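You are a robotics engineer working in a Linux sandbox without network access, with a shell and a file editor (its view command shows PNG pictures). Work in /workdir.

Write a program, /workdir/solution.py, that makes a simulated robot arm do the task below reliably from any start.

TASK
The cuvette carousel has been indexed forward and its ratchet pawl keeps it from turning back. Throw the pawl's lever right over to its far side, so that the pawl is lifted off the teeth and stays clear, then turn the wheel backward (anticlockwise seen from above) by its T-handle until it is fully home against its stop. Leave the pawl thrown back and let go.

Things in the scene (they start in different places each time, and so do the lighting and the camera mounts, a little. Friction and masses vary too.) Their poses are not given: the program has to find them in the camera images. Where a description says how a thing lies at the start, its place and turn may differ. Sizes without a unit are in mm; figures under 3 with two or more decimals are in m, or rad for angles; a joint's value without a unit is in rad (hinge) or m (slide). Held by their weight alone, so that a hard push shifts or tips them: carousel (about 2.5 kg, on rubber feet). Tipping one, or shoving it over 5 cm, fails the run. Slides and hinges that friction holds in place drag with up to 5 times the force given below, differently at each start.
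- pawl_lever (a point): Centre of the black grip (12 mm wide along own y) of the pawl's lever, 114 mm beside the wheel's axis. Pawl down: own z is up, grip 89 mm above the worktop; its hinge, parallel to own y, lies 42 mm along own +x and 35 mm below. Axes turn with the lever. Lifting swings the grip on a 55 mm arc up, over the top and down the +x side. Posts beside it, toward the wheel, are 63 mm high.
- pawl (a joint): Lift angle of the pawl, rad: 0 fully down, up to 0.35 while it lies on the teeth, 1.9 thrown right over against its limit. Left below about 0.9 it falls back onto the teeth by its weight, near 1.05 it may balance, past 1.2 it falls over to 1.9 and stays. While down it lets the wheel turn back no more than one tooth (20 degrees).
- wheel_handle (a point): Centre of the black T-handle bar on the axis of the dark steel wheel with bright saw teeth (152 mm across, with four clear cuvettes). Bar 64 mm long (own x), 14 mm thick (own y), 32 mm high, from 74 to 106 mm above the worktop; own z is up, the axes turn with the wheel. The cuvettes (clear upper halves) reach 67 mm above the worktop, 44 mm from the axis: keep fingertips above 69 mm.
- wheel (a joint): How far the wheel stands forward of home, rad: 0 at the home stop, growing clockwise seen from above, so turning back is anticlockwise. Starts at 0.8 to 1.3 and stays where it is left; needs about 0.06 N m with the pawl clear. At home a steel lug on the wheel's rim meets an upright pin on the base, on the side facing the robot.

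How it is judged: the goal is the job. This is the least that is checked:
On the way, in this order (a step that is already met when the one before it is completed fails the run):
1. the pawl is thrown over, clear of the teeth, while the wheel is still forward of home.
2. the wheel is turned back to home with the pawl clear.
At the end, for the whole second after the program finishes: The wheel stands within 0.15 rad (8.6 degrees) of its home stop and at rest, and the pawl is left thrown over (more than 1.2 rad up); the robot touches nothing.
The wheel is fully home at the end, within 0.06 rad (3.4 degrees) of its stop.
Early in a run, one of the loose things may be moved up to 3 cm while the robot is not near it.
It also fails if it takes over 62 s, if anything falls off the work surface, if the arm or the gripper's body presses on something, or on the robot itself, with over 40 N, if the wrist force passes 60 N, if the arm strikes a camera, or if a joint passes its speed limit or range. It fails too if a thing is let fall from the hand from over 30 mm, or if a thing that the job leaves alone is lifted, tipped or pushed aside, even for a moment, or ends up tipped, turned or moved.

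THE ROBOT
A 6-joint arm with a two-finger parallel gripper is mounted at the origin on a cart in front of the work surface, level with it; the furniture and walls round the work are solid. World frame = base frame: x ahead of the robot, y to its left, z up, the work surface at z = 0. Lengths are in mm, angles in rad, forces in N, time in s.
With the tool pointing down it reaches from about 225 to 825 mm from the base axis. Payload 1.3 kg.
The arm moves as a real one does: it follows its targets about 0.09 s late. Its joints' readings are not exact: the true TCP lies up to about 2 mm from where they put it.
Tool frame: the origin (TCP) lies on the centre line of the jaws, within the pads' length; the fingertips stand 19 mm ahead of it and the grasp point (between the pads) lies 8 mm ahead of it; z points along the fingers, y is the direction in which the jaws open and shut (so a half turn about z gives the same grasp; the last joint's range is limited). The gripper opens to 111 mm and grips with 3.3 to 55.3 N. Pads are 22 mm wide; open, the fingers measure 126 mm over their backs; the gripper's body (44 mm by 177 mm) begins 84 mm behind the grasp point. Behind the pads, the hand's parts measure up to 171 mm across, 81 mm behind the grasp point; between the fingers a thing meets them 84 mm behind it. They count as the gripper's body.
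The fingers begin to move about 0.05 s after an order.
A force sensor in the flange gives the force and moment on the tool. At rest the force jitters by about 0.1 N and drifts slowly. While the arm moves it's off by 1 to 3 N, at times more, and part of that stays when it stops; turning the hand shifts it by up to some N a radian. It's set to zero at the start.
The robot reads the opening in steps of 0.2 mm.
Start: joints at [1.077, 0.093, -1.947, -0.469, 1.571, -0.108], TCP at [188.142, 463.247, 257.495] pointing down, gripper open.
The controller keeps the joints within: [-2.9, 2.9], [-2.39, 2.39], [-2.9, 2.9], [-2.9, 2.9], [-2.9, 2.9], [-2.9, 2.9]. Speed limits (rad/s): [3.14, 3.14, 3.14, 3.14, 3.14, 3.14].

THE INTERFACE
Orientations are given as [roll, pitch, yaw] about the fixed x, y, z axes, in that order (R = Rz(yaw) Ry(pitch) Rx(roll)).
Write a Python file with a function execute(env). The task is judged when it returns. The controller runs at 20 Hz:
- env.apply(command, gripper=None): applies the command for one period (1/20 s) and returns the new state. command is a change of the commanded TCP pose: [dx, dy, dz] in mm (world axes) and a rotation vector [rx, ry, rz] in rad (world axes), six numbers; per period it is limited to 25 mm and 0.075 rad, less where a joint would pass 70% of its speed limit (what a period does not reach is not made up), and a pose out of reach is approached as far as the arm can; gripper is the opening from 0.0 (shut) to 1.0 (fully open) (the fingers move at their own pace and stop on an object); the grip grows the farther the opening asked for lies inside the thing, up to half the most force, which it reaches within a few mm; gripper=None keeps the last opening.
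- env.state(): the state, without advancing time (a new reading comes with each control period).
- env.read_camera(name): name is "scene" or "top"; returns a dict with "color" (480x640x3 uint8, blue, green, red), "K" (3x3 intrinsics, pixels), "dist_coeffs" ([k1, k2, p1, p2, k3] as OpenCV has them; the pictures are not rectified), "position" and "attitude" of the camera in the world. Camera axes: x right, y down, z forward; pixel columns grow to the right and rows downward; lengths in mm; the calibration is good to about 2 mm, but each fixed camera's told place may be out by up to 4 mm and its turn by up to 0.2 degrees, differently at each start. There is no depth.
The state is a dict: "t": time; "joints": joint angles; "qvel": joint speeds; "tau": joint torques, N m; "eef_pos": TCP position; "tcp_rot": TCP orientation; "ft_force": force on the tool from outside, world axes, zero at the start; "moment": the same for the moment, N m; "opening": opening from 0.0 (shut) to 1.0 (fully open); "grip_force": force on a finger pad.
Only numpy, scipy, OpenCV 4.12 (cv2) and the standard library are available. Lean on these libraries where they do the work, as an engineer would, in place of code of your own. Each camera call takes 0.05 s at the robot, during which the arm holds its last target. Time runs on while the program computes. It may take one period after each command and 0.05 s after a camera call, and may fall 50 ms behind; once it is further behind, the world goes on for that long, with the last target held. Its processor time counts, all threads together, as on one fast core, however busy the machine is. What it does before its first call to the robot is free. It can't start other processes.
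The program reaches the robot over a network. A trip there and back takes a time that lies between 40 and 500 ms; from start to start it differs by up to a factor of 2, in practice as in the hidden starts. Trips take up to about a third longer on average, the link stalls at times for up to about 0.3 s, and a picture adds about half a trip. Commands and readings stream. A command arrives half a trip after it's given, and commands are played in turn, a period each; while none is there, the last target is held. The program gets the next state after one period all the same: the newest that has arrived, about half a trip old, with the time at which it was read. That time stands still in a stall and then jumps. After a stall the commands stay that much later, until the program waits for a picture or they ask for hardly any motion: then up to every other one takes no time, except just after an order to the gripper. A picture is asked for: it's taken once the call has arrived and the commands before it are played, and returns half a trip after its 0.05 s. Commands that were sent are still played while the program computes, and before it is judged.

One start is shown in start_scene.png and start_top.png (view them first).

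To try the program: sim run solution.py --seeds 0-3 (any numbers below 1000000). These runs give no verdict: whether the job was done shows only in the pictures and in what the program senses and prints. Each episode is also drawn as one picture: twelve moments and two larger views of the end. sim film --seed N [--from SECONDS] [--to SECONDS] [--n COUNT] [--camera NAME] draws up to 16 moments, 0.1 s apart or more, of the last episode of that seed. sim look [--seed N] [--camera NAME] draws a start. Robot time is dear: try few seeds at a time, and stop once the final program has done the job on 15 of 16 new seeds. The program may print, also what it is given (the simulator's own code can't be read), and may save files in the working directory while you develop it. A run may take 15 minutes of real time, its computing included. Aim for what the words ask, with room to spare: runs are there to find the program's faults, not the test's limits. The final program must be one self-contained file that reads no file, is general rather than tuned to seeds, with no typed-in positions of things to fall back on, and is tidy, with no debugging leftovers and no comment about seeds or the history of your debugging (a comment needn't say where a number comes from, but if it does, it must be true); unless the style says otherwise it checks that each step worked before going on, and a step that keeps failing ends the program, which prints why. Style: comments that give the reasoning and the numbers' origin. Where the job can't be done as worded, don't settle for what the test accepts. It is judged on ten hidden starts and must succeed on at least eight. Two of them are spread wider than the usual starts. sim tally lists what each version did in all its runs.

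View /workdir/start_scene.png

View /workdir/start_top.png

```bash
cd /workdir; ls -la; sim --help; sim run --help; sim look --help; sim film --help; nproc
```

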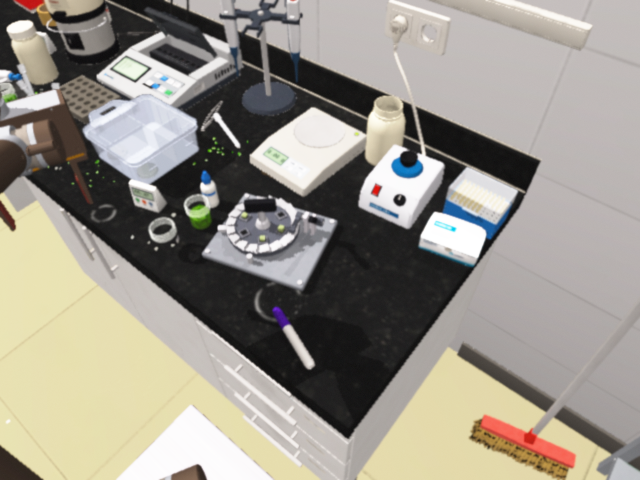

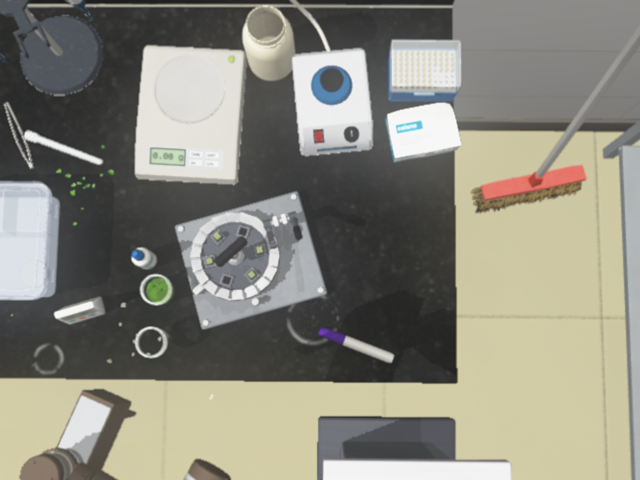

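```text
total 728
drwxr-xr-x  3 agent agent   4096 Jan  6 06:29 .
drwxr-xr-x 23 root  root    4096 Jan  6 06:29 ..
drwxr-xr-x  2 agent agent   4096 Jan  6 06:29 pics
-rw-r--r--  1 agent agent 411227 Jan  1  1970 start_scene.png
-rw-r--r--  1 agent agent 318933 Jan  1  1970 start_top.png
usage: sim [-h] {run,look,film,tally} ...

positional arguments:
  {run,look,film,tally}

options:
  -h, --help            show this help message and exit
usage: sim run [-h] [--seeds SEEDS] [--film] program

positional arguments:
  program

options:
  -h, --help     show this help message and exit
  --seeds SEEDS
  --film
usage: sim look [-h] [--seed SEED] [--camera CAMERA]

options:
  -h, --help       show this help message and exit
  --seed SEED
  --camera CAMERA
usage: sim film [-h] [--seed SEED] [--from START] [--to STOP] [--n N]
                [--camera CAMERA]

options:
  -h, --help       show this help message and exit
  --seed SEED
  --from START
  --to STOP
  --n N
  --camera CAMERA
4
```

```bash
cd /workdir; mkdir -p data; cat > grab.py <<'E'
import numpy as np, cv2, pickle, time, os
def execute(env):
    s=env.state(); print(s)
    d={}
    for n in ("top","scene"):
        d[n]=env.read_camera(n); print(n,{k:v for k,v in d[n].items() if k!="color"}, env.state()['t'])
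    d['top2']=env.read_camera('top')
    k=len(os.listdir('/workdir/data'))
    pickle.dump(d,open('/workdir/data/g%d_%d.pkl'%(k,int(abs(d['top']['position'][0])*1000)),'wb'))
E
sim run grab.py --seeds 0-3; ls data pics; sim look --seed 5; ls pics
```

```bash
cd /workdir; python3 -c "
import cv2,numpy as np
a=cv2.imread('start_top.png')[175:345,160:340];b=cv2.imread('start_scene.png')[160:310,190:350]
cv2.imwrite('z.png',np.hstack([cv2.resize(a,(900,850),interpolation=cv2.INTER_CUBIC),cv2.resize(b,(906,850),interpolation=cv2.INTER_CUBIC)]))"
```

View /workdir/z.png

```text
seed 0: ran (2.23 s)
  peaks (forces smoothed over 0.04 s; joint_speed as a share of its limit): {'wrist_N': 1.81, 'joint_speed': 0.02}
  printed:
    {'t': 0.0, 'joints': array([ 1.07706145,  0.10399145, -1.95391061, -0.45954037,  1.57144757,
           -0.10759428]), 'qvel': array([ 0.00454015, -0.0401016 ,  0.05090424, -0.06451713, -0.00835012,
           -0.00108298]), 'tau': array([  0.04762917, -10.52291288,   8.08827511,  -1.89005262,
            -0.01085557,   0.02332892]), 'eef_pos': array([186.32831867, 459.80178511, 247.40030387]), 'tcp_rot': array([-3.13798429,  0.02733598,  1.18469608]), 'ft_force': array([0., 0., 0.]), 'moment': array([-7.41473489e-05, -1.04327689e-03,  6.31089039e-04]), 'grip_force': 0.0, 'opening': 1.0001259899208064}
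    top {'K': array([[794.50543873,   0.        , 318.51948823],
           [  0.        , 794.50543873, 252.57942065],
           [  0.        ,   0.        ,   1.        ]]), 'dist_coeffs': array([-0.02207076,  0.        ,  0.        ,  0.        ,  0.        ]), 'position': array([ 317.04577536,  185.36891177, 1387.07004686]), 'attitude': array([-2.98837650e+00, -2.28940557e-03, -1.56675221e+00])} 0.2083
    scene {'K': array([[482.94293343,   0.        , 323.32641354],
           [  0.        , 482.94293343, 236.96419311],
           [  0.        ,   0.        ,   1.        ]]), 'dist_coeffs': array([-0.04036278,  0.        ,  0.        ,  0.        ,  0.        ]), 'position': array([  40.48219182, -221.07466357,  785.27915185]), 'attitude': array([-2.4446626 ,  0.02139683, -0.90247385])} 0.55
seed 1: ran (2.34 s)
  peaks (forces smoothed over 0.04 s; joint_speed as a share of its limit): {'wrist_N': 1.81, 'joint_speed': 0.02}
  printed:
    {'t': 0.0, 'joints': array([ 1.07706301,  0.10399288, -1.95391278, -0.45954192,  1.57144801,
           -0.10759016]), 'qvel': array([ 0.00348113, -0.03935506,  0.05113011, -0.0639435 , -0.00540318,
            0.00025327]), 'tau': array([  0.06026664, -10.59933159,   8.11711821,  -1.88139812,
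             0.05354217,   0.05428726]), 'eef_pos': array([186.32732656, 459.8017535 , 247.39885707]), 'tcp_rot': array([-3.13798374,  0.02733799,  1.18469352]), 'ft_force': array([0., 0., 0.]), 'moment': array([0.01209217, 0.00806098, 0.00455646]), 'grip_force': 0.0, 'opening': 1.0001259899208064}
    top {'K': array([[794.50543873,   0.        , 318.51948823],
           [  0.        , 794.50543873, 252.57942065],
           [  0.        ,   0.        ,   1.        ]]), 'dist_coeffs': array([-0.02207076,  0.        ,  0.        ,  0.        ,  0.        ]), 'position': array([ 319.29555844,  173.92334856, 1384.17428385]), 'attitude': array([-3.01301232, -0.00550103, -1.59003673])} 0.2417
    scene {'K': array([[482.94293343,   0.        , 323.32641354],
           [  0.        , 482.94293343, 236.96419311],
           [  0.        ,   0.        ,   1.        ]]), 'dist_coeffs': array([-0.04036278,  0.        ,  0.        ,  0.        ,  0.        ]), 'position': array([  55.78806454, -203.27402046,  789.86371722]), 'attitude': array([-2.43098294,  0.00275651, -0.89314607])} 0.575
seed 2: ran (2.22 s)
  peaks (forces smoothed over 0.04 s; joint_speed as a share of its limit): {'wrist_N': 1.81, 'joint_speed': 0.02}
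  printed:
    {'t': 0.0, 'joints': array([ 1.07706511,  0.10399294, -1.95391178, -0.45954052,  1.57144631,
           -0.10758891]), 'qvel': array([ 0.00329015, -0.04031122,  0.05341172, -0.06332722, -0.00614523,
           -0.00220905]), 'tau': array([ 4.78385254e-02, -1.06507011e+01,  8.08599769e+00, -1.89121438e+00,
           -5.56765025e-03, -4.19602634e-02]), 'eef_pos': array([186.32670405, 459.80204666, 247.39906773]), 'tcp_rot': array([-3.13798542,  0.02733863,  1.18469437]), 'ft_force': array([0., 0., 0.]), 'moment': array([-0.00018563,  0.00175673,  0.00132474]), 'grip_force': 0.0, 'opening': 1.0001259899208064}
    top {'K': array([[794.50543873,   0.        , 318.51948823],
           [  0.        , 794.50543873, 252.57942065],
           [  0.        ,   0.        ,   1.        ]]), 'dist_coeffs': array([-0.02207076,  0.        ,  0.        ,  0.        ,  0.        ]), 'position': array([ 303.81419659,  167.35524445, 1410.80875633]), 'attitude': array([-2.99361483,  0.00663602, -1.59964549])} 0.2583
    scene {'K': array([[482.94293343,   0.        , 323.32641354],
           [  0.        , 482.94293343, 236.96419311],
           [  0.        ,   0.        ,   1.        ]]), 'dist_coeffs': array([-0.04036278,  0.        ,  0.        ,  0.        ,  0.        ]), 'position': array([  36.45812942, -222.98609175,  795.8542518 ]), 'attitude': array([-2.44497326e+00, -2.27244535e-03, -8.88098150e-01])} 0.5333
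seed 3: ran (2.23 s)
  peaks (forces smoothed over 0.04 s; joint_speed as a share of its limit): {'wrist_N': 1.81, 'joint_speed': 0.02}
  printed:
    {'t': 0.0, 'joints': array([ 1.07706359,  0.10399265, -1.95391333, -0.45954069,  1.5714501 ,
           -0.10759098]), 'qvel': array([ 0.00303795, -0.03885986,  0.05260546, -0.06302237, -0.00737571,
           -0.00184942]), 'tau': array([-9.36966924e-04, -1.07370070e+01,  8.07286878e+00, -1.82583388e+00,
            2.19324064e-02, -8.33890824e-03]), 'eef_pos': array([186.3264562 , 459.80165268, 247.39853229]), 'tcp_rot': array([-3.13798147,  0.02733931,  1.18469493]), 'ft_force': array([0., 0., 0.]), 'moment': array([-0.0095195 ,  0.00149101,  0.00725695]), 'grip_force': 0.0, 'opening': 1.0001259899208064}
    top {'K': array([[794.50543873,   0.        , 318.51948823],
           [  0.        , 794.50543873, 252.57942065],
           [  0.        ,   0.        ,   1.        ]]), 'dist_coeffs': array([-0.02207076,  0.        ,  0.        ,  0.        ,  0.        ]), 'position': array([ 319.29722641,  166.80461396, 1406.14757891]), 'attitude': array([-3.00580302,  0.00550999, -1.58327835])} 0.225
    scene {'K': array([[482.94293343,   0.        , 323.32641354],
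           [  0.        , 482.94293343, 236.96419311],
           [  0.        ,   0.        ,   1.        ]]), 'dist_coeffs': array([-0.04036278,  0.        ,  0.        ,  0.        ,  0.        ]), 'position': array([  45.36034317, -211.76164477,  799.97347543]), 'attitude': array([-2.43512806, -0.01805489, -0.84134973])} 0.5083
4 run
data:
g0_319297.pkl
g1_319295.pkl
g2_317045.pkl
g3_303814.pkl

pics:
picture: /workdir/pics/look_1.png
look_1.png
```

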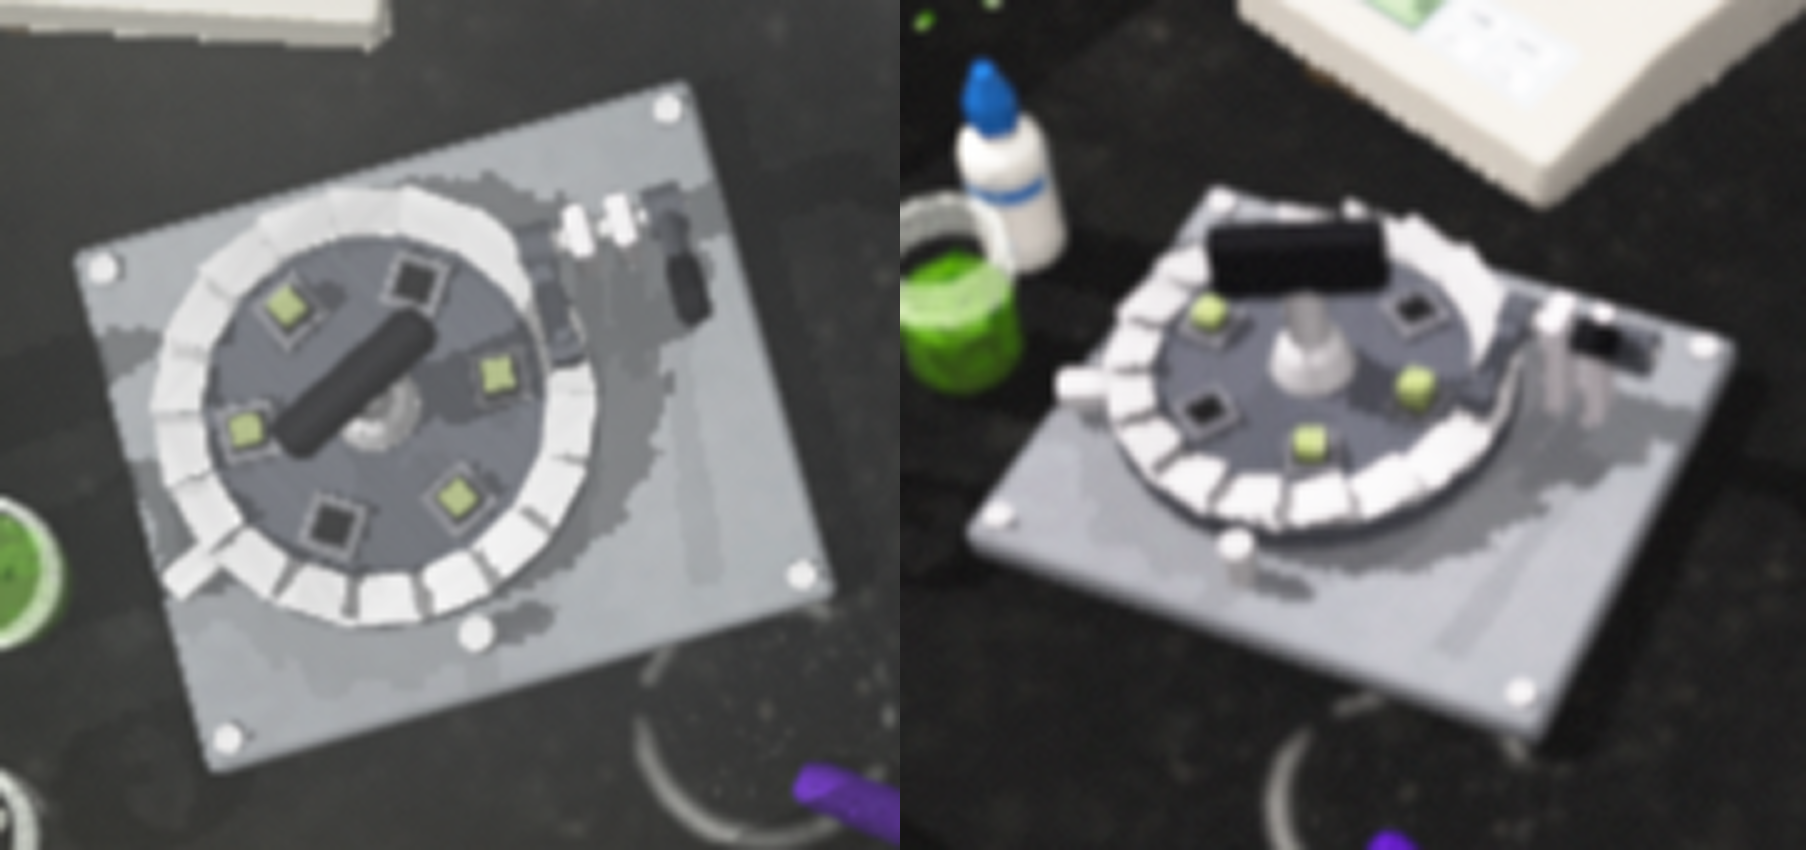

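```bash
cd /workdir; sim run grab.py --seeds 4-11 | grep -E "^seed"; python3 -c "
import cv2,numpy as np,pickle,glob
fs=sorted(glob.glob('data/*.pkl'));print(fs)
D=[pickle.load(open(f,'rb')) for f in fs]
for n in ('top','scene'):
  cv2.imwrite(n+'.png',np.vstack([np.hstack([d[n]['color'] for d in D[i:i+3]]) for i in range(0,12,3)]))
"
```

View /workdir/top.png

View /workdir/scene.png

View /workdir/pics/look_1.png

```text
seed 4: ran (2.22 s)
seed 5: ran (2.42 s)
seed 6: ran (2.33 s)
seed 7: ran (2.28 s)
seed 8: ran (2.44 s)
seed 9: ran (2.49 s)
seed 10: ran (2.01 s)
seed 11: ran (2.03 s)
['data/g0_319297.pkl', 'data/g10_296874.pkl', 'data/g11_291201.pkl', 'data/g1_319295.pkl', 'data/g2_317045.pkl', 'data/g3_303814.pkl', 'data/g4_294866.pkl', 'data/g5_321075.pkl', 'data/g6_303530.pkl', 'data/g7_321118.pkl', 'data/g8_307326.pkl', 'data/g9_293782.pkl']
```

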